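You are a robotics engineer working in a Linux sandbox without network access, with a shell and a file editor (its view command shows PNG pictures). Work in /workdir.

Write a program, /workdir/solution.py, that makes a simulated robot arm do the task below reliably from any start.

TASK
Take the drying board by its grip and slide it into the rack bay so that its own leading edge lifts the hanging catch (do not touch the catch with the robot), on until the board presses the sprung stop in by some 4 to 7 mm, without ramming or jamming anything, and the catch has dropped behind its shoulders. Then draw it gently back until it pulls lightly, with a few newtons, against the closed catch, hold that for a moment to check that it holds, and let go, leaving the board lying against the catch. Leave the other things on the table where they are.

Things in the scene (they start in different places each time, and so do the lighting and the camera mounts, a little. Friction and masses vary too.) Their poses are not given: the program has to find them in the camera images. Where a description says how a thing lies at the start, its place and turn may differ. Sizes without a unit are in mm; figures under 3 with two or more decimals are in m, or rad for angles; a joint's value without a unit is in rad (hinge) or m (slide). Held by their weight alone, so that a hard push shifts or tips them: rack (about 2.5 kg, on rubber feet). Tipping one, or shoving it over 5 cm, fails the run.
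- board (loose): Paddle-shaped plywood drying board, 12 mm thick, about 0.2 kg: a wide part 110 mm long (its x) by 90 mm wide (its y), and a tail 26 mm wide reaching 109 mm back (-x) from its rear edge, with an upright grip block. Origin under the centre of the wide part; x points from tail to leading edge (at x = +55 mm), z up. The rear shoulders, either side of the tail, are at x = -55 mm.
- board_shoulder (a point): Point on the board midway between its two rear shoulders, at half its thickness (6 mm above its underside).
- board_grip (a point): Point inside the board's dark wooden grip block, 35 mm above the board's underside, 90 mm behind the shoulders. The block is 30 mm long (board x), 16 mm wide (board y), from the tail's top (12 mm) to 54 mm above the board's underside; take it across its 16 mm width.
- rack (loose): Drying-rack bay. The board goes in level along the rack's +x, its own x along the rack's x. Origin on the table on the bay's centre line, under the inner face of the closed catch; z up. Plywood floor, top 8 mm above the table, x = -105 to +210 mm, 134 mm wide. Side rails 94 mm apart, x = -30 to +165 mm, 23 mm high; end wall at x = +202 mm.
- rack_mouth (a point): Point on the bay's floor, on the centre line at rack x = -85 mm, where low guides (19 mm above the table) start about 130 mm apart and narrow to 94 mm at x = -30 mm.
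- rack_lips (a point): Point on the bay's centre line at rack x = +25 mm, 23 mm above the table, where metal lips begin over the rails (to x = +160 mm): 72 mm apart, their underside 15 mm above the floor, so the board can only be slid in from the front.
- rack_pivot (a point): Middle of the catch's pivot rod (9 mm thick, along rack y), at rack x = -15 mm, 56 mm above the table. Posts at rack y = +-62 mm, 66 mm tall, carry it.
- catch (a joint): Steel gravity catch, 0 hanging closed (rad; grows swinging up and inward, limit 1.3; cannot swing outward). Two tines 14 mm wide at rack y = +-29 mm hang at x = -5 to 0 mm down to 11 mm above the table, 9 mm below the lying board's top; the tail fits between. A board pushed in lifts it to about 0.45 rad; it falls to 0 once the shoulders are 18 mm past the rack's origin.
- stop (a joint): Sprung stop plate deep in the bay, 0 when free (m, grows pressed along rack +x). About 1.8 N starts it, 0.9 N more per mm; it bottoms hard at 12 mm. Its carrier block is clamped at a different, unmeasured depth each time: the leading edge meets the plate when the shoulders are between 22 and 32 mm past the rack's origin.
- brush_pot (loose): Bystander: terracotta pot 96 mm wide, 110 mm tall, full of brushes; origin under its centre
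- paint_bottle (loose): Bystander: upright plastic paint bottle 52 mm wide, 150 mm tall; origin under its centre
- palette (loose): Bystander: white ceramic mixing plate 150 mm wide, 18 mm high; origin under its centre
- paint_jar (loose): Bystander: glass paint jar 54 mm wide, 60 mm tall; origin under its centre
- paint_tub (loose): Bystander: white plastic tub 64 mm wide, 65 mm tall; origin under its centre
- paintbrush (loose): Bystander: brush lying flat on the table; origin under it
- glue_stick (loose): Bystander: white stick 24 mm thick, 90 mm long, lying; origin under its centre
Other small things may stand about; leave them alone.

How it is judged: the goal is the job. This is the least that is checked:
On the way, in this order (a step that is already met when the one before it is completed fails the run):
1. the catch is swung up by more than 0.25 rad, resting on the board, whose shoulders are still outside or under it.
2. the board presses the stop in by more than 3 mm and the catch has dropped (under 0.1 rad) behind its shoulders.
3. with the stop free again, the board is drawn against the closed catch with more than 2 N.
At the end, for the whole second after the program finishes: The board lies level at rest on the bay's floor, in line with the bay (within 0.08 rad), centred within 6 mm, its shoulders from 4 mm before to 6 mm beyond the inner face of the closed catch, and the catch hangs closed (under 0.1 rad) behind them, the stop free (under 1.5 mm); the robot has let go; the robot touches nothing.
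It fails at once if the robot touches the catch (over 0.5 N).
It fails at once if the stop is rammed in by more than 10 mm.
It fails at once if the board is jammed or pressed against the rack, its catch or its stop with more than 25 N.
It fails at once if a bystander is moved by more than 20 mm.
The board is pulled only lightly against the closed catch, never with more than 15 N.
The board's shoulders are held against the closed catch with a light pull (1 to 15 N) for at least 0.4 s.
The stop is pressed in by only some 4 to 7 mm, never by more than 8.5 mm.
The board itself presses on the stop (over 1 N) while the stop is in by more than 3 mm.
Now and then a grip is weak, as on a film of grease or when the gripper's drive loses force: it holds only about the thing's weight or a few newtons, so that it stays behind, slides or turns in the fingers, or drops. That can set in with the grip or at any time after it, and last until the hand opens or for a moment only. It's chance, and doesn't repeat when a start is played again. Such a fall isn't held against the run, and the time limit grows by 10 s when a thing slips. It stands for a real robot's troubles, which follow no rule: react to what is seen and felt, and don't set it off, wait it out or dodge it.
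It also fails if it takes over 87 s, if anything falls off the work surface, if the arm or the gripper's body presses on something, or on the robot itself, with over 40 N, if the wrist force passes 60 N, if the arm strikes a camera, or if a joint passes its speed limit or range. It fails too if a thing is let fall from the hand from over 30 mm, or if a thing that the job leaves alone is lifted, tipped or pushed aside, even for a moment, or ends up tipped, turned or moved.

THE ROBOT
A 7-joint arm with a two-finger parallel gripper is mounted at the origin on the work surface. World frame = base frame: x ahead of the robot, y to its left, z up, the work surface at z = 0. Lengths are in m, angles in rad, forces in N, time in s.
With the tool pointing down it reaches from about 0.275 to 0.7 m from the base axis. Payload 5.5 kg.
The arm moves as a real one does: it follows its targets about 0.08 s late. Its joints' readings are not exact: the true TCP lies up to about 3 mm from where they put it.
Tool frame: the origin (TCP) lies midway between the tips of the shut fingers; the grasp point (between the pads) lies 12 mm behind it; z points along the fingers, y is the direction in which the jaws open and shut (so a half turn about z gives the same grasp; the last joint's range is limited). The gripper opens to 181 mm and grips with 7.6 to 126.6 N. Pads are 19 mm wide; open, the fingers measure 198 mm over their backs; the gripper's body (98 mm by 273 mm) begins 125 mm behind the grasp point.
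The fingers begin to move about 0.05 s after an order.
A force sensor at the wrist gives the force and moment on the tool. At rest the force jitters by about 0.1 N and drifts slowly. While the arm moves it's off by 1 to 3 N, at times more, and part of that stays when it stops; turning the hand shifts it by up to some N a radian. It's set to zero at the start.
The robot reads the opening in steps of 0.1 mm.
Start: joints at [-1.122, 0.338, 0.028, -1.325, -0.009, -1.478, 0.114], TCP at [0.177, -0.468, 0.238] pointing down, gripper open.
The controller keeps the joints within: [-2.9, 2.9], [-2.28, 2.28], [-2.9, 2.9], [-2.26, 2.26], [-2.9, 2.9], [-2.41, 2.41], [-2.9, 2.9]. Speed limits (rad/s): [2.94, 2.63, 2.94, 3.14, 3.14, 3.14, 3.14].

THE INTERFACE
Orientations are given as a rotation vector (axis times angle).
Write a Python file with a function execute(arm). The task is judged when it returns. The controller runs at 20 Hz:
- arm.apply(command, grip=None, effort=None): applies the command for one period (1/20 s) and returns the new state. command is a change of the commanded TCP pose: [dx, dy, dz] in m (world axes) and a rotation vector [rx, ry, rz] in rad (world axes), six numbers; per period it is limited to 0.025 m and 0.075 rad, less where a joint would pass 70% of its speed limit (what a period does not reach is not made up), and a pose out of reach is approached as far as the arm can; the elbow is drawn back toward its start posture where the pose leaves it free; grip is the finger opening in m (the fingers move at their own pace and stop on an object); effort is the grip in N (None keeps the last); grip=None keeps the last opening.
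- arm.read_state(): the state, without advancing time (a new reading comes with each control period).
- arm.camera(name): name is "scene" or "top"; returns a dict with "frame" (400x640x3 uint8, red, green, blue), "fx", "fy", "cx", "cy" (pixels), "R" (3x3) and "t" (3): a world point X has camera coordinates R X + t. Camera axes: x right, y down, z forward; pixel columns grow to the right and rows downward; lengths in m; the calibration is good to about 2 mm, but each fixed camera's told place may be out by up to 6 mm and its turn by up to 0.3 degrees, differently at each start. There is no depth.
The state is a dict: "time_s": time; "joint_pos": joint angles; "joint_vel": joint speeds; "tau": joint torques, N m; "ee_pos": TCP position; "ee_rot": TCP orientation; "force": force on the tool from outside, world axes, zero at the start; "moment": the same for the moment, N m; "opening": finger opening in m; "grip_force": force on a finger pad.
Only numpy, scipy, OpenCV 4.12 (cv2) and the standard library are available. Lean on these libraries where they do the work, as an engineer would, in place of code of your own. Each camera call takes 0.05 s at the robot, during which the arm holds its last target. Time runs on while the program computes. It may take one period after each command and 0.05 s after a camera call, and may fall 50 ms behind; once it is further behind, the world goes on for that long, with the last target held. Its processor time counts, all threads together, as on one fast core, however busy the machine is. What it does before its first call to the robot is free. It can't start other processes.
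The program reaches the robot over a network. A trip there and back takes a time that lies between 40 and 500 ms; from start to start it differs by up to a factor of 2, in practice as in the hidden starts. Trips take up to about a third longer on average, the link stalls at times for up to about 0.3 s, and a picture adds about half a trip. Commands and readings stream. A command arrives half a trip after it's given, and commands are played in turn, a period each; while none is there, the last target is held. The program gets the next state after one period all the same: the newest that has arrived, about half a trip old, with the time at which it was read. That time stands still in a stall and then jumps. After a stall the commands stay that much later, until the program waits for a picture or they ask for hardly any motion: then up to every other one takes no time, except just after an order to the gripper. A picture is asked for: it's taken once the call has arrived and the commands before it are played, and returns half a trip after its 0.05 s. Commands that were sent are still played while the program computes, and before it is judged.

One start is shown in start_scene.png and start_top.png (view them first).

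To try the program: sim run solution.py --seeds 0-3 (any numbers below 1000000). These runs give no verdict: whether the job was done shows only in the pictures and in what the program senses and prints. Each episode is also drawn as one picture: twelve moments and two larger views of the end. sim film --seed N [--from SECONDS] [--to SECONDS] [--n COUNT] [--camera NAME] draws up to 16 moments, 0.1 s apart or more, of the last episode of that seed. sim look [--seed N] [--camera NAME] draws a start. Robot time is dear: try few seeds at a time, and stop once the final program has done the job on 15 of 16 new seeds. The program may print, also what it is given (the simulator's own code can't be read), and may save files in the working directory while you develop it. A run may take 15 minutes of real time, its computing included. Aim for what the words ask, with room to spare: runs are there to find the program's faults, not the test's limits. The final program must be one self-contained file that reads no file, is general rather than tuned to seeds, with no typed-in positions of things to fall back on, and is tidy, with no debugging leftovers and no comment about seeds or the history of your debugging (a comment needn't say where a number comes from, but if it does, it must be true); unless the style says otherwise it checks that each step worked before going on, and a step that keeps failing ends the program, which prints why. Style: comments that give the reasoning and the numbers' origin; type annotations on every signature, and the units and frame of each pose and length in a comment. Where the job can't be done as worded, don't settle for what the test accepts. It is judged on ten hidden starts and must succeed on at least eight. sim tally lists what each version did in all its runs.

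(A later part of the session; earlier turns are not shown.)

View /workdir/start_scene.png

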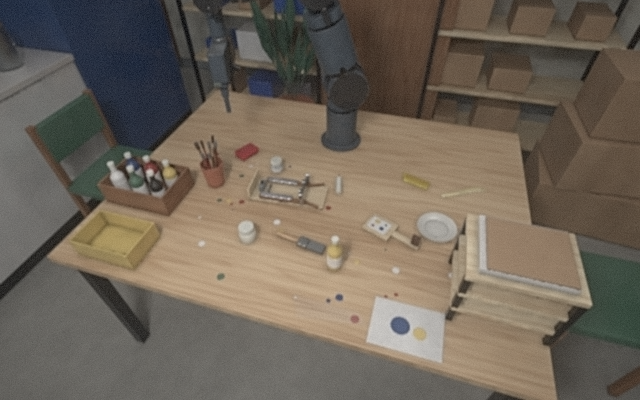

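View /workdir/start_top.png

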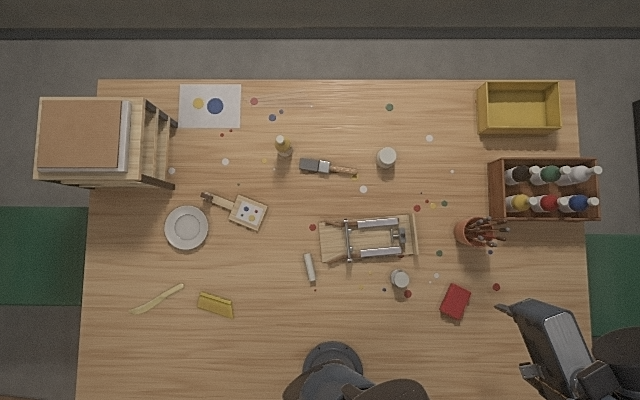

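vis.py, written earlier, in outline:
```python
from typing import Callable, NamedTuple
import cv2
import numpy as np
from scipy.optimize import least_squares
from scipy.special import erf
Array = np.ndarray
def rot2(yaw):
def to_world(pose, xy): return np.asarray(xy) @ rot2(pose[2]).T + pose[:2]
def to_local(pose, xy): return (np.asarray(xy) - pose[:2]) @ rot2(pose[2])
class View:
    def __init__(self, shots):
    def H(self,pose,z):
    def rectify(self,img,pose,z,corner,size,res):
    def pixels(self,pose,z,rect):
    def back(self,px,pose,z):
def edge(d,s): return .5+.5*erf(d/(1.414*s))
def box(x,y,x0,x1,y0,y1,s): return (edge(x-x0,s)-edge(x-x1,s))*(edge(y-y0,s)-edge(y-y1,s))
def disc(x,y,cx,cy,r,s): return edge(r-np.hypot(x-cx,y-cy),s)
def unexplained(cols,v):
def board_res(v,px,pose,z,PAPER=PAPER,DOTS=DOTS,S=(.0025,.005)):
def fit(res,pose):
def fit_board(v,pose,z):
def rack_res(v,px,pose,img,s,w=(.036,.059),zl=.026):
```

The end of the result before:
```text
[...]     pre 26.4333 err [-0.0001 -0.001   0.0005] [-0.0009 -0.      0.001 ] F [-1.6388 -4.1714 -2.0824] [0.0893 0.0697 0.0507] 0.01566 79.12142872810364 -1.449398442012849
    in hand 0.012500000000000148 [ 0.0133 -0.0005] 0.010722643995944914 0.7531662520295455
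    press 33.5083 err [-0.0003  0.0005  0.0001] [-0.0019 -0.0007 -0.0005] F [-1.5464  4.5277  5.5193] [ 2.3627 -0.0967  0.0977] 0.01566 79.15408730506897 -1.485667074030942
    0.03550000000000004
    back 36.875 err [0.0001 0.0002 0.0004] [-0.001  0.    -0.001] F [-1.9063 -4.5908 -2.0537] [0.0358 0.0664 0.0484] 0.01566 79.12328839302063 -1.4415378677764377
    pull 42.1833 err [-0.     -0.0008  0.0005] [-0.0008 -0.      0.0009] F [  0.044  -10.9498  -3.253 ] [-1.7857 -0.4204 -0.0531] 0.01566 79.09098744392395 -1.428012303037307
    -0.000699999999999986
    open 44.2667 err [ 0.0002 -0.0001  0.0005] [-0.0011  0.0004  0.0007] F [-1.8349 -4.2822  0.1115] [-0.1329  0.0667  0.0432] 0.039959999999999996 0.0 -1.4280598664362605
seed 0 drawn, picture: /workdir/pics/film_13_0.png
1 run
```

```bash
cd /workdir; python3 -c "import matplotlib; print(matplotlib.__version__)"; cat > pl.py <<'E'
import pickle,sys,numpy as np,cv2
from scipy.spatial.transform import Rotation as Rot
def plot(rows,t,marks,fn,W=1800,H=230):
    out=[]
    for name,Y in rows:
        Y=np.atleast_2d(np.array(Y).T).T.reshape(len(t),-1); im=np.full((H,W,3),255,'u1'); lo,hi=np.nanmin(Y),np.nanmax(Y); hi+=1e-9
        fx=lambda a:(60+(a-t[0])/(t[-1]-t[0])*(W-70)); fy=lambda a:H-15-(a-lo)/(hi-lo)*(H-30)
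        st=10**np.floor(np.log10((hi-lo)/2)); st*= 5 if (hi-lo)/st>14 else 2 if (hi-lo)/st>8 else 1
        for g in np.arange(np.ceil(lo/st)*st,hi,st): cv2.line(im,(60,int(fy(g))),(W,int(fy(g))),(225,)*3); cv2.putText(im,'%.4g'%round(g,6),(2,int(fy(g))+4),0,.4,(0,0,0))
        for g in np.arange(np.ceil(t[0]),t[-1]): cv2.line(im,(int(fx(g)),0),(int(fx(g)),H),(235,)*3); cv2.putText(im,'%d'%g,(int(fx(g)),H-2),0,.35,(0,0,0))
        for n,m in marks: cv2.putText(im,'|'+n,(int(fx(m)),24),0,.4,(0,0,0))
        for j in range(Y.shape[1]): cv2.polylines(im,[np.c_[fx(t),fy(Y[:,j])].astype('i4')],False,[(0,0,220),(0,150,0),(220,0,0),(0,0,0)][j],1,cv2.LINE_AA)
        cv2.putText(im,name,(70,12),0,.5,(0,0,0)); out.append(im)
    cv2.imwrite(fn,np.vstack(out))
if __name__=='__main__':
    L=pickle.load(open(sys.argv[1],'rb')); a,b=float(sys.argv[2]),float(sys.argv[3])
    S=[s for c,s in L['s']]; C=np.array([c for c,s in L['s']]); G=lambda k:np.array([s[k] for s in S])
    t=G('time_s'); m=(t>=a)&(t<=b); R=Rot.from_euler('z',L['rack'][2]).as_matrix()
    o=np.r_[L['rack'][:2],0]; P=(G('ee_pos')-o)@R*1000; Cc=(C[:,:3]-o)@R*1000
    E=(Rot.from_rotvec(G('ee_rot'))*(Rot.from_euler('z',C[:,3:4].ravel())*Rot.from_euler('x',np.pi)).inv()).as_rotvec()@R*1000
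    plot([('x',np.c_[P[:,0],Cc[:,0]][m]),('pos-cmd',np.clip(P-Cc,-3,3)[m]),('z',np.clip(np.c_[P[:,2],Cc[:,2]],0,42)[m]),('rot err mrad',np.clip(E,-6,6)[m]),('F',(G('force')@R)[m]),('M',np.clip(G('moment')@R,-.8,.8)[m]),('lag',(t-np.arange(len(t))*.05)[m])],t[m],[(n,t[i-1]) for n,i in L['mark']],'a.png')
E
python3 pl.py logs/e00.pkl 0 50
```

View /workdir/a.png

View /workdir/pics/film_13_0.png

```text
Traceback (most recent call last):
  File "<string>", line 1, in <module>
    import matplotlib; print(matplotlib.__version__)
    ^^^^^^^^^^^^^^^^^
ModuleNotFoundError: No module named 'matplotlib'
```

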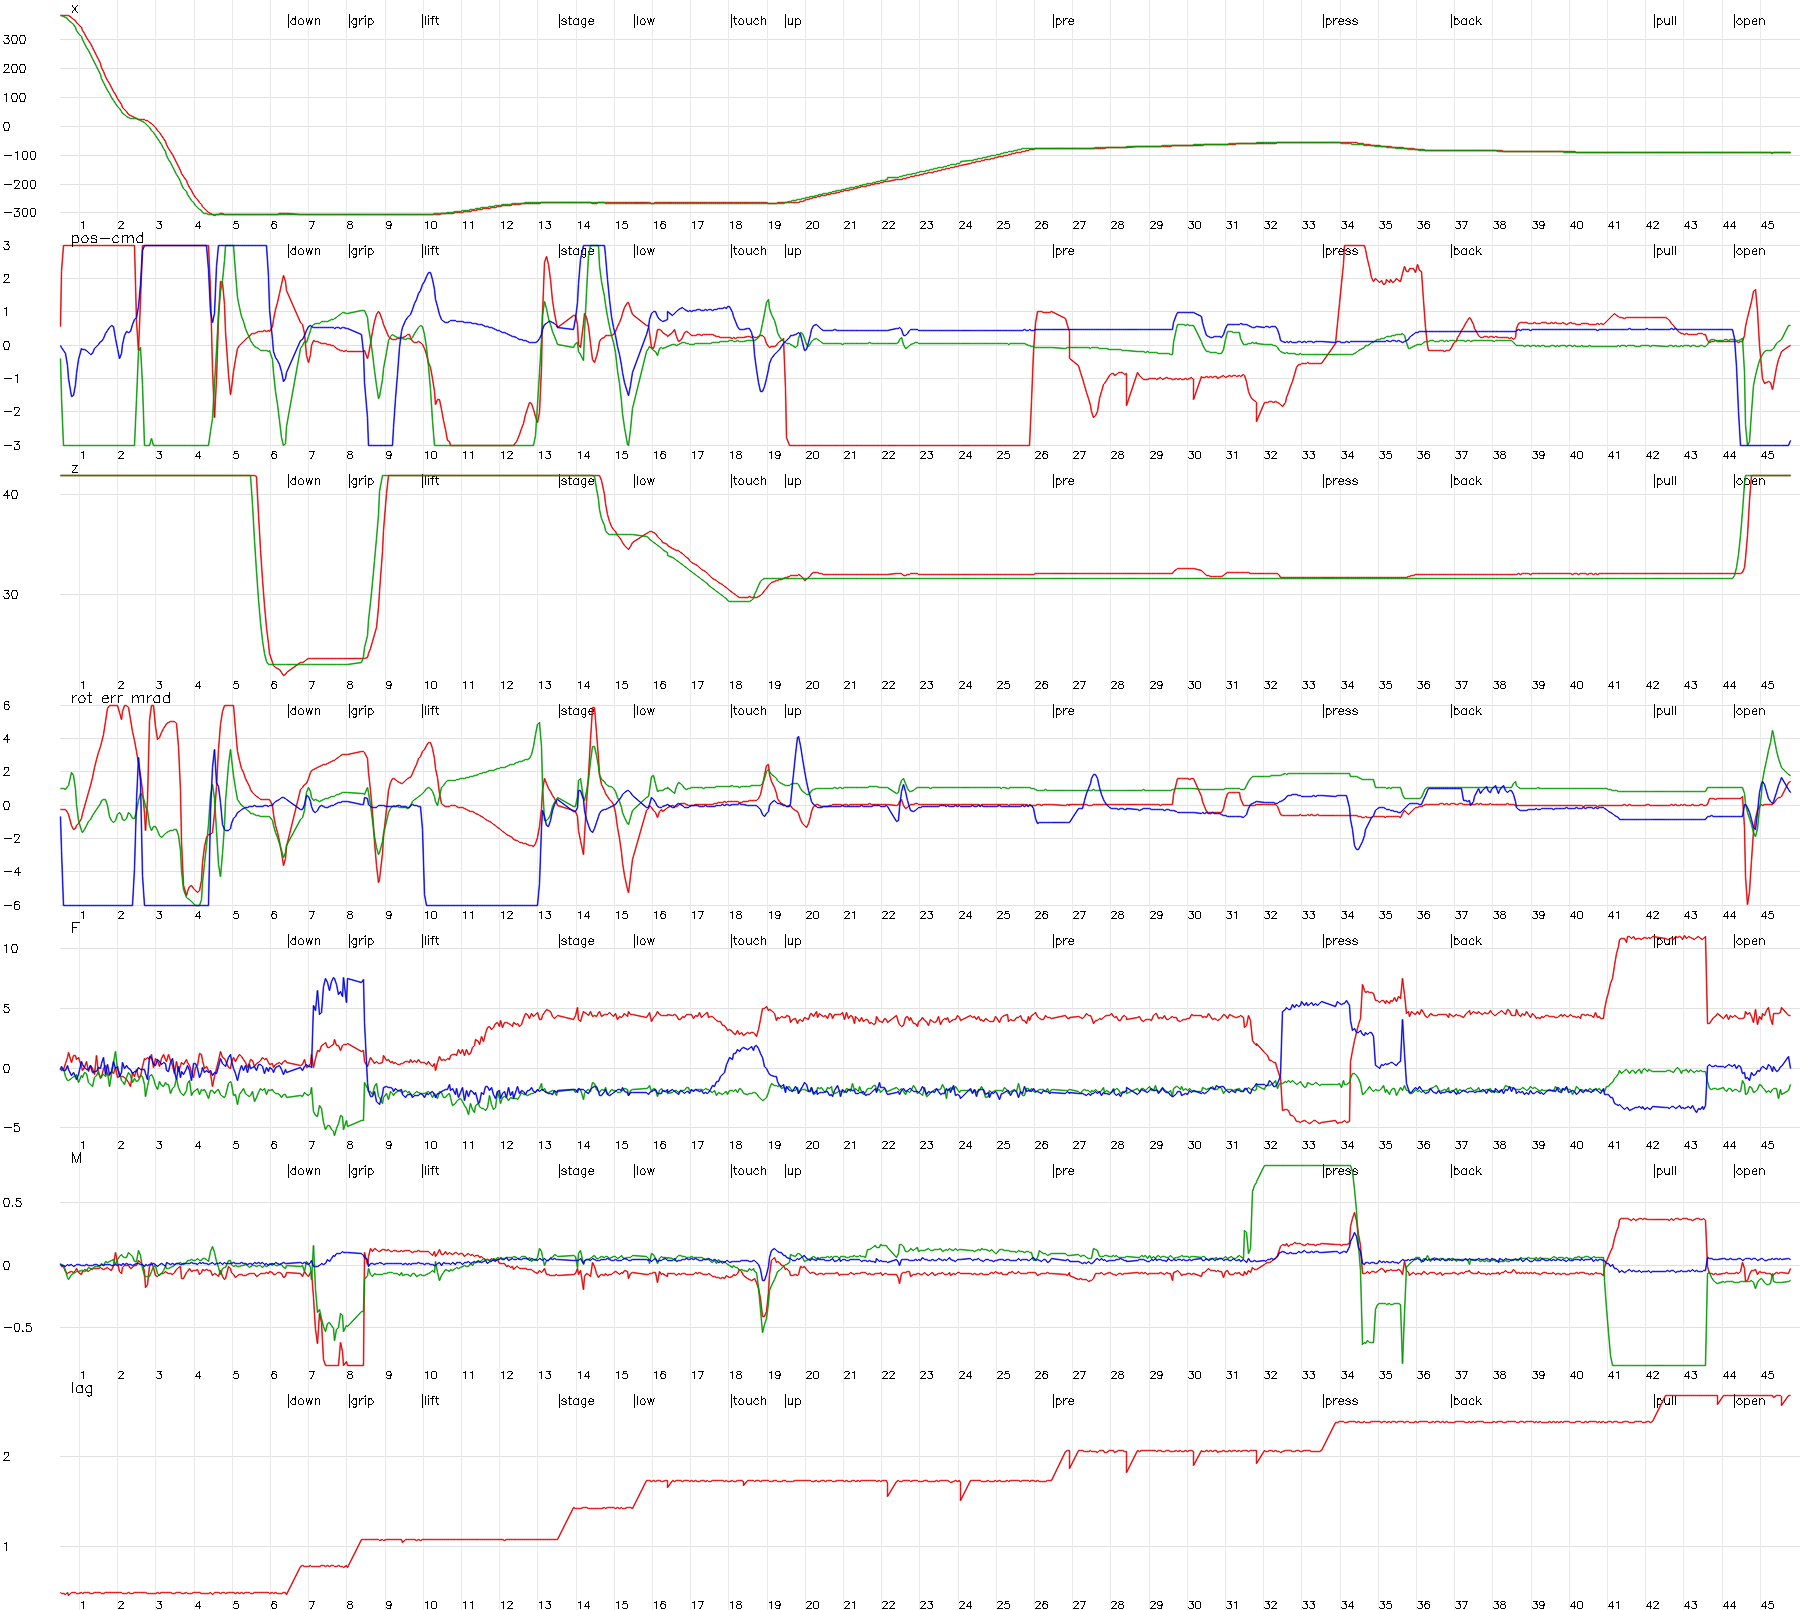

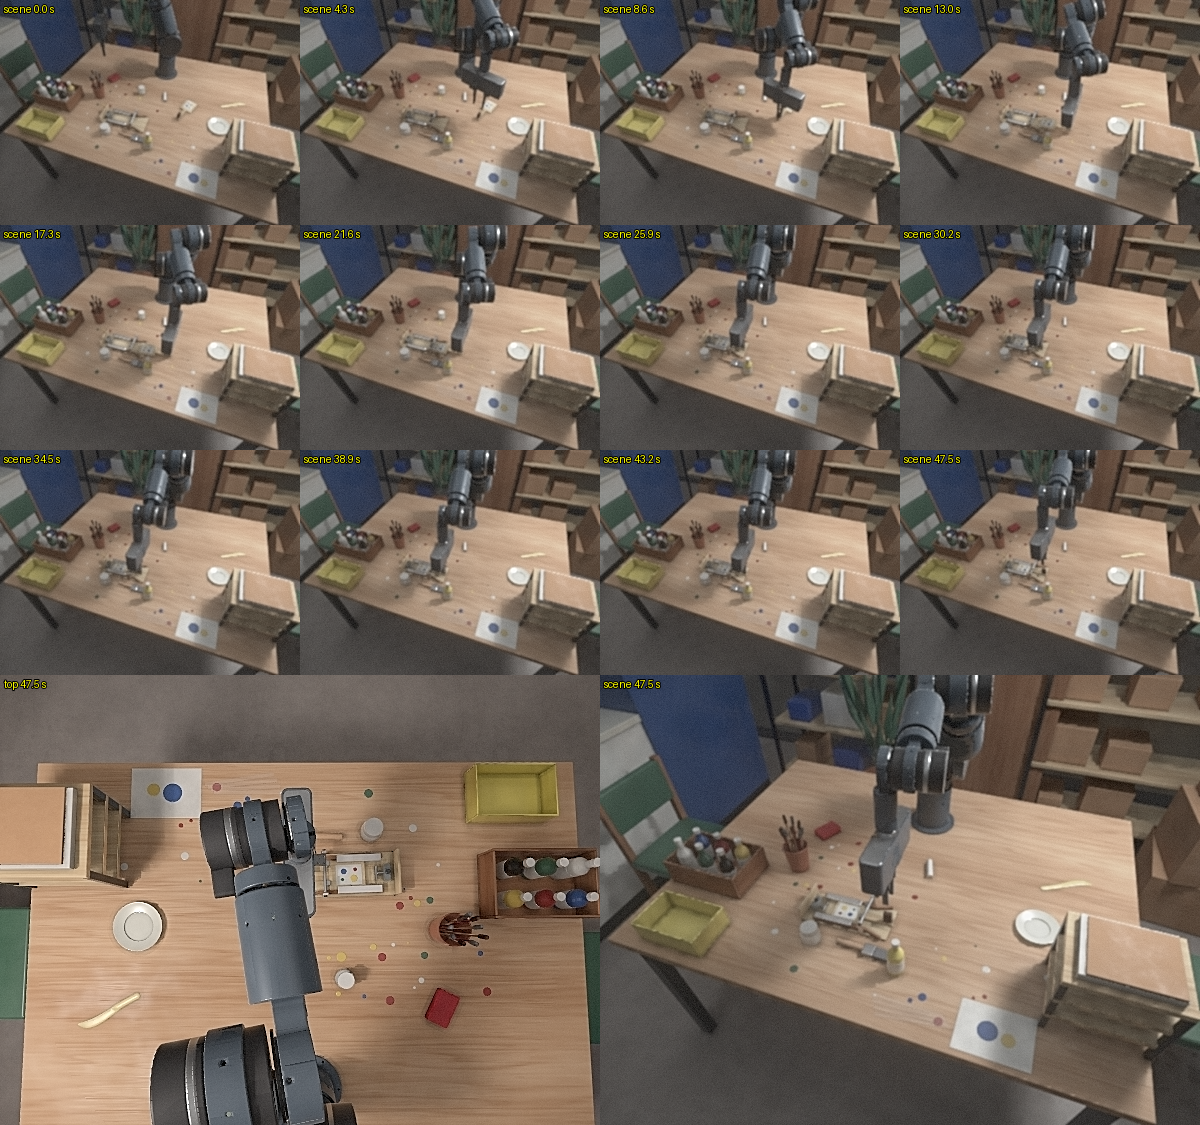

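```bash
cd /workdir; cat > tb.py <<'E'
import pickle,sys,numpy as np
from scipy.spatial.transform import Rotation as Rot
np.set_printoptions(precision=2,suppress=True,linewidth=170,floatmode='fixed',sign=' ')
L=pickle.load(open(sys.argv[1],'rb')); R=Rot.from_euler('z',L['rack'][2]).as_matrix(); o=np.r_[L['rack'][:2],0]
for rng in sys.argv[2:]:
  a,b,st=map(float,rng.split(':'))
  for i,(c,s) in enumerate(L['s']):
    if a<=s['time_s']<=b and i%int(st)==0:
        E=(Rot.from_rotvec(s['ee_rot'])*(Rot.from_euler('z',c[3])*Rot.from_euler('x',np.pi)).inv()).as_rotvec()@R*1000
        print('%.2f'%s['time_s'],(c[:3]-o)@R*1000,(s['ee_pos']-o)@R*1000,E,s['force']@R,s['moment']@R,'%.1f %.0f'%(s['opening']*1000,s['grip_force']))
  print()
E
python3 tb.py logs/e00.pkl 6.9:7.6:1 17.2:20.4:2 31.2:33:1 34:36:2 40.6:41.6:1 43.2:44:1
cat > t3.py <<'E'
from vis import *
import pickle,sys
L=pickle.load(open(sys.argv[1],'rb')); ims=[]
for i,a,b in L['pic'][3:]:
    ims.append(np.hstack([View([c]).rectify(View([c]).rgb,L['rack'],.021,(-.3,-.08),(900,270),.0006) for c in (a,b)]))
cv2.imwrite('a.png',np.clip(np.vstack(ims)[...,::-1]*1.2,0,255).astype('u1'))
E
python3 t3.py logs/e00.pkl
```

View /workdir/a.png

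```text
6.93 [-305.28 -132.40   23.00] [-305.61 -132.32   23.43] [ 1.29  0.76  0.57] [ 0.04 -2.18  0.32] [-0.08  0.03  0.01] 49.7 0
6.98 [-305.28 -132.40   23.00] [-305.80 -132.15   23.55] [ 1.61  1.07  0.52] [ 0.14 -2.30  0.11] [-0.09  0.01  0.01] 39.9 0
7.04 [-305.28 -132.40   23.00] [-305.57 -131.95   23.60] [ 1.94  0.81  0.19] [ 0.34 -2.16  0.16] [-0.06 -0.02  0.02] 27.5 0
7.08 [-305.28 -132.40   23.00] [-305.29 -131.86   23.54] [ 2.04  0.46 -0.07] [ 1.10 -1.65  0.07] [-0.05 -0.12  0.04] 18.6 0
7.13 [-305.28 -132.40   23.00] [-305.13 -131.79   23.53] [ 2.14  0.27 -0.39] [ 0.03 -3.61  5.23] [-0.26  0.16 -0.02] 15.7 79
7.18 [-305.28 -132.40   23.00] [-305.17 -131.75   23.53] [ 2.21  0.31 -0.45] [ 0.78 -3.93  4.78] [-0.51 -0.20 -0.01] 15.7 79
7.23 [-305.28 -132.40   23.00] [-305.18 -131.74   23.53] [ 2.27  0.24 -0.32] [ 1.50 -4.06  6.49] [-0.63 -0.38 -0.02] 15.7 79
7.28 [-305.28 -132.40   23.00] [-305.21 -131.74   23.51] [ 2.32  0.24 -0.12] [ 1.35 -3.10  4.49] [-0.39 -0.36 -0.00] 15.7 79
7.34 [-305.28 -132.40   23.00] [-305.23 -131.71   23.53] [ 2.40  0.29 -0.03] [ 1.84 -3.41  4.61] [-0.46 -0.43  0.01] 15.7 79
7.39 [-305.28 -132.40   23.00] [-305.22 -131.70   23.52] [ 2.42  0.33 -0.10] [ 2.00 -4.56  6.77] [-0.76 -0.49  0.01] 15.7 79
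7.43 [-305.28 -132.40   23.00] [-305.23 -131.70   23.51] [ 2.42  0.36 -0.14] [ 2.13 -5.11  7.45] [-0.94 -0.53  0.01] 15.7 79
7.49 [-305.28 -132.40   23.00] [-305.25 -131.69   23.51] [ 2.48  0.41 -0.13] [ 1.72 -4.78  7.11] [-0.86 -0.47  0.04] 15.7 79
7.53 [-305.28 -132.40   23.00] [-305.27 -131.67   23.51] [ 2.52  0.45 -0.10] [ 1.75 -4.81  6.44] [-0.87 -0.46  0.03] 15.7 79
7.59 [-305.28 -132.40   23.00] [-305.30 -131.65   23.52] [ 2.60  0.48 -0.05] [ 1.92 -5.14  7.24] [-0.94 -0.49  0.05] 15.7 79

17.23 [-265.85   -6.45   31.65] [-265.55   -6.40   32.72] [ 0.03  1.03 -0.07] [ 4.61 -1.79 -1.97] [-0.06  0.06  0.04] 15.7 79
17.33 [-265.85   -6.45   31.35] [-265.53   -6.41   32.39] [ 0.02  1.02 -0.07] [ 4.42 -1.86 -2.10] [-0.08  0.05  0.04] 15.7 79
17.43 [-265.85   -6.45   31.05] [-265.54   -6.40   32.09] [ 0.03  1.04 -0.07] [ 4.63 -1.83 -2.16] [-0.08  0.05  0.04] 15.7 79
17.52 [-265.85   -6.45   30.75] [-265.54   -6.41   31.80] [ 0.02  1.02 -0.08] [ 4.35 -1.98 -1.82] [-0.08  0.03  0.04] 15.7 79
17.63 [-265.85   -6.45   30.45] [-265.57   -6.38   31.51] [ 0.08  1.06 -0.06] [ 4.10 -1.91 -1.56] [-0.09  0.04  0.05] 15.7 79
17.73 [-265.85   -6.45   30.15] [-265.60   -6.37   31.24] [ 0.13  1.09 -0.04] [ 3.85 -2.08 -1.09] [-0.10  0.04  0.02] 15.7 79
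17.83 [-265.85   -6.45   29.85] [-265.64   -6.35   30.96] [ 0.17  1.12  0.00] [ 3.54 -2.23 -0.51] [-0.10  0.01  0.03] 15.7 79
17.93 [-265.85   -6.45   29.55] [-265.64   -6.35   30.66] [ 0.18  1.12  0.00] [ 3.32 -2.00  0.26] [-0.09  0.01  0.04] 15.7 79
18.02 [-265.85   -6.45   29.25] [-265.64   -6.33   30.40] [ 0.22  1.13 -0.01] [ 3.21 -1.89  0.86] [-0.10 -0.01  0.02] 15.7 79
18.12 [-265.85   -6.45   29.25] [-265.63   -6.33   30.10] [ 0.22  1.11  0.03] [ 2.87 -2.00  1.21] [-0.08 -0.00  0.03] 15.7 79
18.23 [-265.85   -6.45   29.25] [-265.64   -6.33   29.80] [ 0.22  1.11  0.03] [ 3.10 -2.02  1.57] [-0.07 -0.02  0.03] 15.7 79
18.33 [-265.85   -6.45   29.25] [-265.62   -6.35   29.72] [ 0.16  1.09  0.04] [ 2.99 -1.83  1.61] [-0.05 -0.03  0.03] 15.7 79
18.38 [-265.85   -6.45   29.25] [-265.62   -6.34   29.72] [ 0.18  1.08  0.03] [ 2.72 -2.16  1.70] [-0.09 -0.05  0.04] 15.7 79
18.53 [-265.85   -6.45   29.25] [-265.61   -6.32   29.74] [ 0.25  1.12 -0.04] [ 2.85 -2.09  1.67] [-0.12 -0.03  0.03] 15.7 79
18.63 [-265.85   -6.45   29.59] [-265.61   -6.31   29.71] [ 0.25  1.14 -0.05] [ 2.94 -2.05  1.46] [-0.11 -0.03  0.04] 15.7 79
18.73 [-265.85   -6.45   30.42] [-265.61   -6.30   29.70] [ 0.27  1.16 -0.06] [ 2.64 -2.12  1.86] [-0.14 -0.06  0.02] 15.7 79
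18.82 [-265.85   -6.45   31.25] [-265.58   -6.11   29.87] [ 0.65  1.19 -0.25] [ 4.01 -2.54  1.18] [-0.26 -0.36 -0.04] 15.7 79
18.93 [-265.85   -6.45   31.60] [-265.62   -5.51   30.35] [ 1.75  1.60 -0.70] [ 4.95 -2.67  0.14] [-0.41 -0.47 -0.13] 15.7 79
19.03 [-265.85   -6.45   31.60] [-265.89   -5.09   30.86] [ 2.42  2.13 -0.37] [ 4.83 -2.07 -0.41] [-0.22 -0.30 -0.01] 15.7 79
19.12 [-265.85   -6.45   31.60] [-265.90   -5.54   31.20] [ 1.39  1.86  0.17] [ 4.78 -1.30 -0.60] [ 0.04 -0.17  0.11] 15.7 79
19.23 [-265.85   -6.45   31.60] [-265.86   -5.94   31.36] [ 0.67  1.58  0.17] [ 4.00 -1.45 -0.70] [ 0.02 -0.08  0.12] 15.7 79
19.32 [-265.85   -6.45   31.60] [-265.75   -6.21   31.47] [ 0.19  1.34  0.06] [ 4.17 -1.44 -1.48] [ 0.02 -0.05  0.10] 15.7 79
19.43 [-265.85   -6.45   31.60] [-265.66   -6.33   31.63] [ 0.01  1.20 -0.02] [ 4.22 -1.62 -1.40] [-0.01 -0.01  0.08] 15.7 79
19.52 [-262.85   -6.45   31.60] [-265.64   -6.40   31.74] [-0.06  1.17 -0.07] [ 4.35 -1.66 -1.58] [-0.03  0.00  0.06] 15.7 79
19.62 [-259.85   -6.45   31.60] [-265.57   -6.42   31.87] [-0.05  1.21  0.12] [ 3.81 -1.68 -1.89] [-0.08  0.09  0.05] 15.7 79
19.73 [-256.85   -6.45   31.60] [-264.96   -6.53   31.90] [-0.32  1.26  3.04] [ 4.17 -1.85 -1.54] [-0.08  0.07  0.03] 15.7 79
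19.83 [-253.85   -6.45   31.60] [-262.95   -6.25   31.96] [-0.52  1.21  4.12] [ 3.99 -2.11 -2.13] [-0.08  0.09  0.05] 15.7 79
19.93 [-250.85   -6.45   31.60] [-258.98   -6.09   31.66] [-1.12  0.82  2.81] [ 3.87 -1.77 -1.58] [-0.02  0.06  0.07] 15.7 79
20.03 [-247.85   -6.45   31.60] [-254.72   -6.45   31.46] [-1.32  0.63  1.43] [ 4.14 -1.86 -1.41] [-0.03  0.04  0.05] 15.7 79
20.13 [-244.85   -6.45   31.60] [-250.99   -6.41   31.91] [-0.67  0.77  0.45] [ 4.54 -1.75 -1.92] [-0.07  0.05  0.03] 15.7 79
20.23 [-241.85   -6.45   31.60] [-247.94   -6.28   32.18] [-0.10  0.94  0.00] [ 4.30 -2.17 -2.09] [-0.06  0.07  0.05] 15.7 79
20.32 [-238.85   -6.45   31.60] [-244.81   -6.29   32.18] [ 0.01  0.99 -0.14] [ 4.26 -1.58 -2.20] [-0.07  0.06  0.05] 15.7 79

31.21 [-60.55  -6.45  31.60] [-61.47  -6.06  32.22] [ 0.74  0.99 -0.68] [ 4.34 -1.91 -1.94] [-0.08  0.05  0.05] 15.7 79
31.26 [-60.35  -6.45  31.60] [-61.27  -6.07  32.22] [ 0.74  0.99 -0.70] [ 4.22 -1.80 -2.02] [-0.06  0.06  0.04] 15.7 79
31.30 [-60.15  -6.45  31.60] [-61.09  -6.08  32.21] [ 0.72  0.98 -0.70] [ 4.20 -1.81 -1.82] [-0.07  0.06  0.04] 15.7 79
31.36 [-59.95  -6.45  31.60] [-60.87  -6.08  32.22] [ 0.74  0.99 -0.70] [ 4.32 -1.71 -1.85] [-0.06  0.08  0.04] 15.7 79
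31.40 [-59.75  -6.45  31.60] [-60.68  -6.25  32.23] [ 0.39  0.96 -0.69] [ 4.38 -1.88 -1.97] [-0.08  0.07  0.03] 15.7 79
31.46 [-59.55  -6.45  31.60] [-60.45  -6.44  32.22] [-0.01  0.93 -0.73] [ 4.25 -1.96 -1.98] [-0.09  0.05  0.04] 15.7 79
31.51 [-59.35  -6.45  31.60] [-60.26  -6.45  32.22] [-0.01  0.96 -0.69] [ 3.41 -1.78 -1.71] [-0.06  0.28  0.04] 15.7 79
31.56 [-59.15  -6.45  31.60] [-60.25  -6.44  32.20] [-0.02  1.14 -0.54] [ 3.55 -1.82 -1.70] [-0.08  0.26  0.02] 15.7 79
31.60 [-58.95  -6.45  31.60] [-60.34  -6.40  32.17] [-0.00  1.39 -0.21] [ 4.38 -1.64 -2.03] [-0.04  0.09  0.05] 15.7 79
31.66 [-58.75  -6.45  31.60] [-60.30  -6.39  32.14] [-0.01  1.60  0.01] [ 3.95 -1.79 -2.09] [-0.06  0.13  0.03] 15.7 79
31.71 [-58.55  -6.45  31.60] [-60.18  -6.39  32.13] [-0.01  1.68  0.06] [ 2.30 -1.79 -1.72] [-0.02  0.59  0.03] 15.7 79
31.76 [-58.35  -6.45  31.60] [-60.03  -6.40  32.13] [-0.01  1.69  0.12] [ 2.04 -1.84 -1.55] [-0.04  0.63  0.04] 15.7 79
31.81 [-58.15  -6.45  31.60] [-59.88  -6.39  32.14] [ 0.02  1.71  0.20] [ 1.90 -1.76 -1.26] [-0.04  0.66  0.03] 15.7 79
31.82 [-57.95  -6.45  31.60] [-59.83  -6.39  32.14] [ 0.01  1.70  0.19] [ 2.04 -1.46 -1.37] [-0.04  0.66  0.03] 15.7 79
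31.82 [-57.75  -6.45  31.60] [-59.83  -6.39  32.14] [ 0.01  1.70  0.19] [ 2.04 -1.46 -1.37] [-0.04  0.66  0.03] 15.7 79
31.82 [-57.55  -6.45  31.60] [-59.83  -6.39  32.14] [ 0.01  1.70  0.19] [ 2.04 -1.46 -1.37] [-0.04  0.66  0.03] 15.7 79
32.01 [-57.35  -6.45  31.60] [-59.07  -6.43  32.13] [ 0.01  1.73  0.15] [ 1.27 -1.75 -1.40] [ 0.00  0.84  0.04] 15.7 79
32.05 [-57.15  -6.45  31.60] [-58.88  -6.43  32.14] [ 0.03  1.72  0.16] [ 1.24 -1.58 -1.43] [ 0.01  0.89  0.03] 15.7 79
32.10 [-56.95  -6.45  31.60] [-58.67  -6.43  32.14] [ 0.04  1.72  0.15] [ 1.03 -1.47 -1.49] [ 0.02  0.94  0.04] 15.7 79
32.16 [-56.75  -6.45  31.60] [-58.45  -6.45  32.13] [ 0.02  1.73  0.13] [ 0.66 -1.49 -1.05] [ 0.02  1.00  0.04] 15.7 79
32.21 [-56.55  -6.45  31.60] [-58.24  -6.45  32.14] [ 0.04  1.75  0.13] [ 0.64 -1.38 -1.20] [ 0.03  1.06  0.05] 15.7 79
32.25 [-56.35  -6.45  31.60] [-58.08  -6.47  32.14] [ 0.02  1.75  0.13] [ 0.44 -1.29 -1.50] [ 0.04  1.10  0.04] 15.7 79
32.31 [-56.15  -6.45  31.60] [-57.83  -6.47  32.14] [ 0.03  1.75  0.11] [ 0.44 -1.04 -1.57] [ 0.05  1.17  0.05] 15.7 79
32.35 [-55.95  -6.45  31.60] [-57.67  -6.52  32.06] [-0.10  1.76  0.11] [-0.12 -1.73 -1.30] [ 0.07  1.21  0.07] 15.7 79
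32.40 [-55.75  -6.45  31.60] [-57.50  -6.61  31.87] [-0.38  1.78  0.19] [-0.64 -1.29 -0.90] [ 0.12  1.25  0.10] 15.7 79
32.44 [-55.55  -6.45  31.60] [-57.33  -6.66  31.74] [-0.57  1.78  0.21] [-0.68 -1.29 -0.57] [ 0.15  1.32  0.10] 15.7 79
32.50 [-55.35  -6.45  31.60] [-57.20  -6.68  31.69] [-0.63  1.84  0.29] [-3.58 -1.30  4.76] [ 0.16  2.02  0.10] 15.7 79
32.56 [-55.35  -6.45  31.60] [-57.08  -6.69  31.68] [-0.65  1.87  0.41] [-3.46 -1.16  4.87] [ 0.16  2.06  0.10] 15.7 79
32.61 [-55.35  -6.45  31.60] [-56.93  -6.69  31.69] [-0.62  1.86  0.51] [-3.43 -1.21  5.07] [ 0.17  2.09  0.09] 15.7 79
32.66 [-55.35  -6.45  31.60] [-56.77  -6.71  31.68] [-0.65  1.87  0.56] [-3.59 -1.06  4.88] [ 0.15  2.13  0.09] 15.7 79
32.71 [-55.35  -6.45  31.60] [-56.60  -6.71  31.69] [-0.63  1.87  0.60] [-3.96 -1.20  4.86] [ 0.16  2.20  0.10] 15.7 79
32.75 [-55.35  -6.45  31.60] [-56.45  -6.71  31.68] [-0.62  1.89  0.61] [-3.94 -1.02  5.34] [ 0.17  2.24  0.09] 15.7 79
32.80 [-55.35  -6.45  31.60] [-56.24  -6.72  31.68] [-0.62  1.87  0.61] [-4.16 -1.19  5.07] [ 0.18  2.28  0.09] 15.7 79
32.86 [-55.35  -6.45  31.60] [-56.04  -6.73  31.68] [-0.63  1.88  0.62] [-4.45 -1.34  5.27] [ 0.17  2.31  0.09] 15.7 79
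32.91 [-55.35  -6.45  31.60] [-55.94  -6.73  31.70] [-0.60  1.88  0.57] [-4.43 -1.31  5.16] [ 0.17  2.36  0.11] 15.7 79
32.95 [-55.35  -6.45  31.60] [-55.92  -6.72  31.69] [-0.58  1.91  0.55] [-4.52 -1.16  5.20] [ 0.17  2.37  0.10] 15.7 79
33.00 [-55.35  -6.45  31.60] [-55.91  -6.75  31.68] [-0.64  1.89  0.54] [-4.44 -1.32  5.54] [ 0.16  2.36  0.10] 15.7 79

34.08 [-58.35  -6.45  31.60] [-55.92  -6.73  31.68] [-0.61  1.89  0.55] [-4.48 -1.07  5.38] [ 0.17  2.35  0.11] 15.7 79
34.17 [-59.55  -6.45  31.60] [-55.91  -6.73  31.69] [-0.61  1.88  0.55] [-4.51 -1.39  5.63] [ 0.16  2.35  0.10] 15.7 79
34.28 [-60.75  -6.45  31.60] [-55.94  -6.74  31.70] [-0.62  1.72 -0.84] [ 0.54 -0.91  3.94] [ 0.30  0.99  0.19] 15.7 79
34.38 [-61.95  -6.45  31.60] [-56.75  -6.70  31.69] [-0.63  1.69 -2.41] [ 2.29 -0.42  3.30] [ 0.42  0.61  0.26] 15.7 79
34.48 [-63.15  -6.45  31.60] [-58.75  -6.63  31.69] [-0.67  1.64 -2.69] [ 3.63 -0.84  2.98] [ 0.24  0.16  0.14] 15.7 79
34.58 [-64.35  -6.45  31.60] [-60.75  -6.57  31.69] [-0.73  1.53 -2.19] [ 6.99 -2.17  2.76] [-0.07 -0.64  0.01] 15.7 79
34.67 [-65.55  -6.45  31.60] [-62.70  -6.48  31.70] [-0.70  1.54 -1.50] [ 6.34 -1.97  2.94] [-0.07 -0.63  0.02] 15.7 79
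34.77 [-66.75  -6.45  31.60] [-64.42  -6.42  31.70] [-0.72  1.54 -0.97] [ 6.33 -1.57  2.99] [-0.06 -0.62  0.02] 15.7 79
34.88 [-67.95  -6.45  31.60] [-66.05  -6.36  31.70] [-0.72  1.54 -0.64] [ 6.21 -1.99  2.64] [-0.05 -0.62  0.02] 15.7 79
34.98 [-69.15  -6.45  31.60] [-67.21  -6.29  31.71] [-0.69  1.02 -0.20] [ 5.61 -1.86  0.12] [-0.05 -0.31  0.01] 15.7 79
35.08 [-70.35  -6.45  31.60] [-68.41  -6.26  31.71] [-0.70  1.03 -0.13] [ 5.61 -1.74  0.28] [-0.03 -0.31  0.02] 15.7 79
35.18 [-71.55  -6.45  31.60] [-69.70  -6.23  31.71] [-0.72  1.02 -0.22] [ 5.41 -2.00  0.35] [-0.06 -0.31  0.02] 15.7 79
35.28 [-72.75  -6.45  31.60] [-70.88  -6.20  31.71] [-0.70  1.02 -0.30] [ 5.36 -2.18  0.35] [-0.04 -0.31  0.02] 15.7 79
35.38 [-73.95  -6.45  31.60] [-72.06  -6.16  31.72] [-0.68  1.03 -0.34] [ 5.59 -1.72  0.48] [-0.04 -0.32  0.03] 15.7 79
35.48 [-75.15  -6.45  31.60] [-73.15  -6.15  31.71] [-0.72  1.03 -0.41] [ 5.53 -2.33  0.19] [-0.04 -0.31  0.02] 15.7 79
35.58 [-76.35  -6.45  31.60] [-74.44  -6.13  31.71] [-0.72  1.02 -0.44] [ 5.84 -1.66  0.58] [-0.05 -0.32  0.03] 15.7 79
35.67 [-77.55  -6.45  31.60] [-75.19  -6.17  31.70] [-0.36  0.40 -0.18] [ 6.17 -1.42  1.18] [ 0.03 -0.39  0.04] 15.7 79
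35.78 [-78.75  -6.45  31.60] [-76.53  -6.54  31.77] [-0.58  0.38  0.05] [ 4.68 -1.84 -1.81] [-0.06 -0.01  0.04] 15.7 79
35.88 [-79.95  -6.45  31.60] [-77.65  -6.54  31.87] [-0.41  0.39  0.08] [ 4.68 -2.15 -2.04] [-0.07  0.02  0.04] 15.7 79
35.98 [-81.15  -6.45  31.60] [-78.96  -6.46  31.96] [-0.18  0.40  0.09] [ 4.47 -1.76 -1.62] [-0.08  0.06  0.04] 15.7 79

40.63 [-90.45  -6.45  31.60] [-89.82  -6.49  32.05] [-0.06  1.01 -0.18] [ 4.19 -1.97 -1.79] [-0.07  0.07  0.03] 15.7 79
40.68 [-90.55  -6.45  31.60] [-89.93  -6.49  32.05] [-0.04  1.01 -0.18] [ 4.64 -1.69 -1.76] [-0.06  0.06  0.04] 15.7 79
40.73 [-90.65  -6.45  31.60] [-90.00  -6.51  32.04] [-0.09  1.01 -0.18] [ 4.21 -1.81 -1.88] [-0.07  0.06  0.04] 15.7 79
40.78 [-90.75  -6.45  31.60] [-90.12  -6.49  32.05] [-0.04  1.00 -0.17] [ 4.30 -1.72 -2.01] [-0.06  0.06  0.04] 15.7 79
40.83 [-90.85  -6.45  31.60] [-90.22  -6.49  32.06] [-0.03  1.01 -0.16] [ 4.16 -1.86 -2.10] [-0.07  0.06  0.04] 15.7 79
40.88 [-90.95  -6.45  31.60] [-90.33  -6.50  32.05] [-0.05  1.00 -0.17] [ 4.10 -1.90 -1.75] [-0.08  0.06  0.04] 15.7 79
40.92 [-91.05  -6.45  31.60] [-90.39  -6.49  32.05] [-0.04  0.99 -0.20] [ 4.86 -1.92 -2.21] [-0.02 -0.13  0.04] 15.7 79
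40.98 [-91.15  -6.45  31.60] [-90.45  -6.49  32.05] [-0.04  0.96 -0.26] [ 5.71 -1.55 -2.23] [ 0.03 -0.35  0.01] 15.7 79
41.03 [-91.25  -6.45  31.60] [-90.48  -6.48  32.06] [-0.02  0.93 -0.39] [ 6.32 -1.57 -2.21] [ 0.07 -0.54  0.01] 15.7 79
41.08 [-91.35  -6.45  31.60] [-90.53  -6.49  32.05] [-0.03  0.92 -0.47] [ 7.04 -1.29 -2.50] [ 0.11 -0.72 -0.01] 15.7 79
41.12 [-91.45  -6.45  31.60] [-90.56  -6.48  32.05] [-0.02  0.89 -0.53] [ 7.44 -1.19 -2.45] [ 0.14 -0.88  0.00] 15.7 79
41.18 [-91.55  -6.45  31.60] [-90.61  -6.48  32.06] [-0.02  0.88 -0.64] [ 8.55 -0.84 -2.93] [ 0.21 -1.16 -0.03] 15.7 79
41.23 [-91.55  -6.45  31.60] [-90.66  -6.49  32.07] [-0.02  0.84 -0.71] [ 9.59 -0.67 -3.06] [ 0.27 -1.39 -0.03] 15.7 79
41.27 [-91.55  -6.45  31.60] [-90.70  -6.48  32.07] [-0.00  0.83 -0.77] [10.14 -0.49 -3.16] [ 0.31 -1.62 -0.05] 15.7 79
41.33 [-91.55  -6.45  31.60] [-90.72  -6.48  32.06] [-0.02  0.81 -0.86] [10.75 -0.18 -3.07] [ 0.36 -1.80 -0.06] 15.7 79
41.38 [-91.55  -6.45  31.60] [-90.72  -6.48  32.07] [-0.00  0.81 -0.86] [10.78 -0.45 -3.24] [ 0.38 -1.80 -0.04] 15.7 79
41.43 [-91.55  -6.45  31.60] [-90.74  -6.47  32.06] [ 0.01  0.82 -0.84] [10.83 -0.19 -3.48] [ 0.37 -1.81 -0.06] 15.7 79
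41.48 [-91.55  -6.45  31.60] [-90.72  -6.49  32.06] [-0.02  0.79 -0.85] [10.49 -0.10 -3.31] [ 0.37 -1.79 -0.05] 15.7 79
41.53 [-91.55  -6.45  31.60] [-90.73  -6.48  32.06] [-0.01  0.80 -0.85] [10.96 -0.24 -3.32] [ 0.37 -1.79 -0.05] 15.7 79
41.58 [-91.55  -6.45  31.60] [-90.72  -6.47  32.08] [ 0.01  0.80 -0.88] [10.95 -0.42 -3.59] [ 0.36 -1.80 -0.04] 15.7 79

43.23 [-91.05  -6.45  31.60] [-90.73  -6.47  32.07] [ 0.01  0.82 -0.85] [10.81 -0.25 -3.15] [ 0.36 -1.80 -0.04] 15.7 79
43.27 [-91.05  -6.45  31.60] [-90.74  -6.48  32.07] [-0.01  0.82 -0.86] [10.77 -0.39 -3.44] [ 0.36 -1.80 -0.05] 15.7 79
43.33 [-91.05  -6.45  31.60] [-90.72  -6.48  32.07] [-0.02  0.80 -0.85] [10.93 -0.23 -3.68] [ 0.37 -1.79 -0.05] 15.7 79
43.38 [-91.05  -6.45  31.60] [-90.72  -6.48  32.07] [-0.01  0.80 -0.84] [11.01 -0.32 -3.39] [ 0.37 -1.79 -0.05] 15.7 79
43.42 [-91.05  -6.45  31.60] [-90.72  -6.48  32.07] [ 0.00  0.80 -0.86] [10.81 -0.20 -3.47] [ 0.36 -1.79 -0.05] 15.7 79
43.48 [-91.05  -6.45  31.60] [-90.72  -6.48  32.07] [ 0.00  0.80 -0.87] [10.76 -0.31 -3.23] [ 0.37 -1.80 -0.05] 15.7 79
43.52 [-91.05  -6.45  31.60] [-90.74  -6.48  32.06] [-0.01  0.82 -0.86] [10.83 -0.25 -3.45] [ 0.37 -1.80 -0.05] 15.7 79
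43.57 [-91.05  -6.45  31.60] [-90.73  -6.49  32.06] [-0.03  0.82 -0.87] [11.00 -0.26 -3.15] [ 0.36 -1.79 -0.05] 15.7 79
43.62 [-91.05  -6.45  31.60] [-90.91  -6.45  32.06] [ 0.05  1.02 -0.72] [ 3.73 -1.15  0.12] [-0.01 -0.07  0.06] 17.1 0
43.67 [-91.05  -6.45  31.60] [-90.98  -6.31  32.06] [ 0.37  1.07 -0.66] [ 3.71 -1.69  0.30] [-0.07 -0.06  0.05] 25.9 0
43.73 [-91.05  -6.45  31.60] [-90.96  -6.30  32.06] [ 0.39  1.04 -0.65] [ 3.96 -1.80  0.11] [-0.07 -0.10  0.05] 34.6 0
43.77 [-91.05  -6.45  31.60] [-90.95  -6.30  32.07] [ 0.39  1.06 -0.68] [ 4.26 -1.67  0.15] [-0.08 -0.12  0.04] 38.1 0
43.83 [-91.05  -6.45  31.60] [-90.93  -6.32  32.06] [ 0.36  1.03 -0.70] [ 4.30 -1.73  0.22] [-0.07 -0.14  0.04] 39.3 0
43.88 [-91.05  -6.45  31.60] [-90.94  -6.30  32.06] [ 0.38  1.04 -0.71] [ 4.53 -1.82  0.09] [-0.08 -0.15  0.05] 39.7 0
43.88 [-91.05  -6.45  31.60] [-90.94  -6.30  32.06] [ 0.38  1.04 -0.71] [ 4.53 -1.82  0.09] [-0.08 -0.15  0.05] 39.7 0
43.88 [-91.05  -6.45  31.60] [-90.94  -6.30  32.06] [ 0.38  1.04 -0.71] [ 4.53 -1.82  0.09] [-0.08 -0.15  0.05] 39.7 0
```

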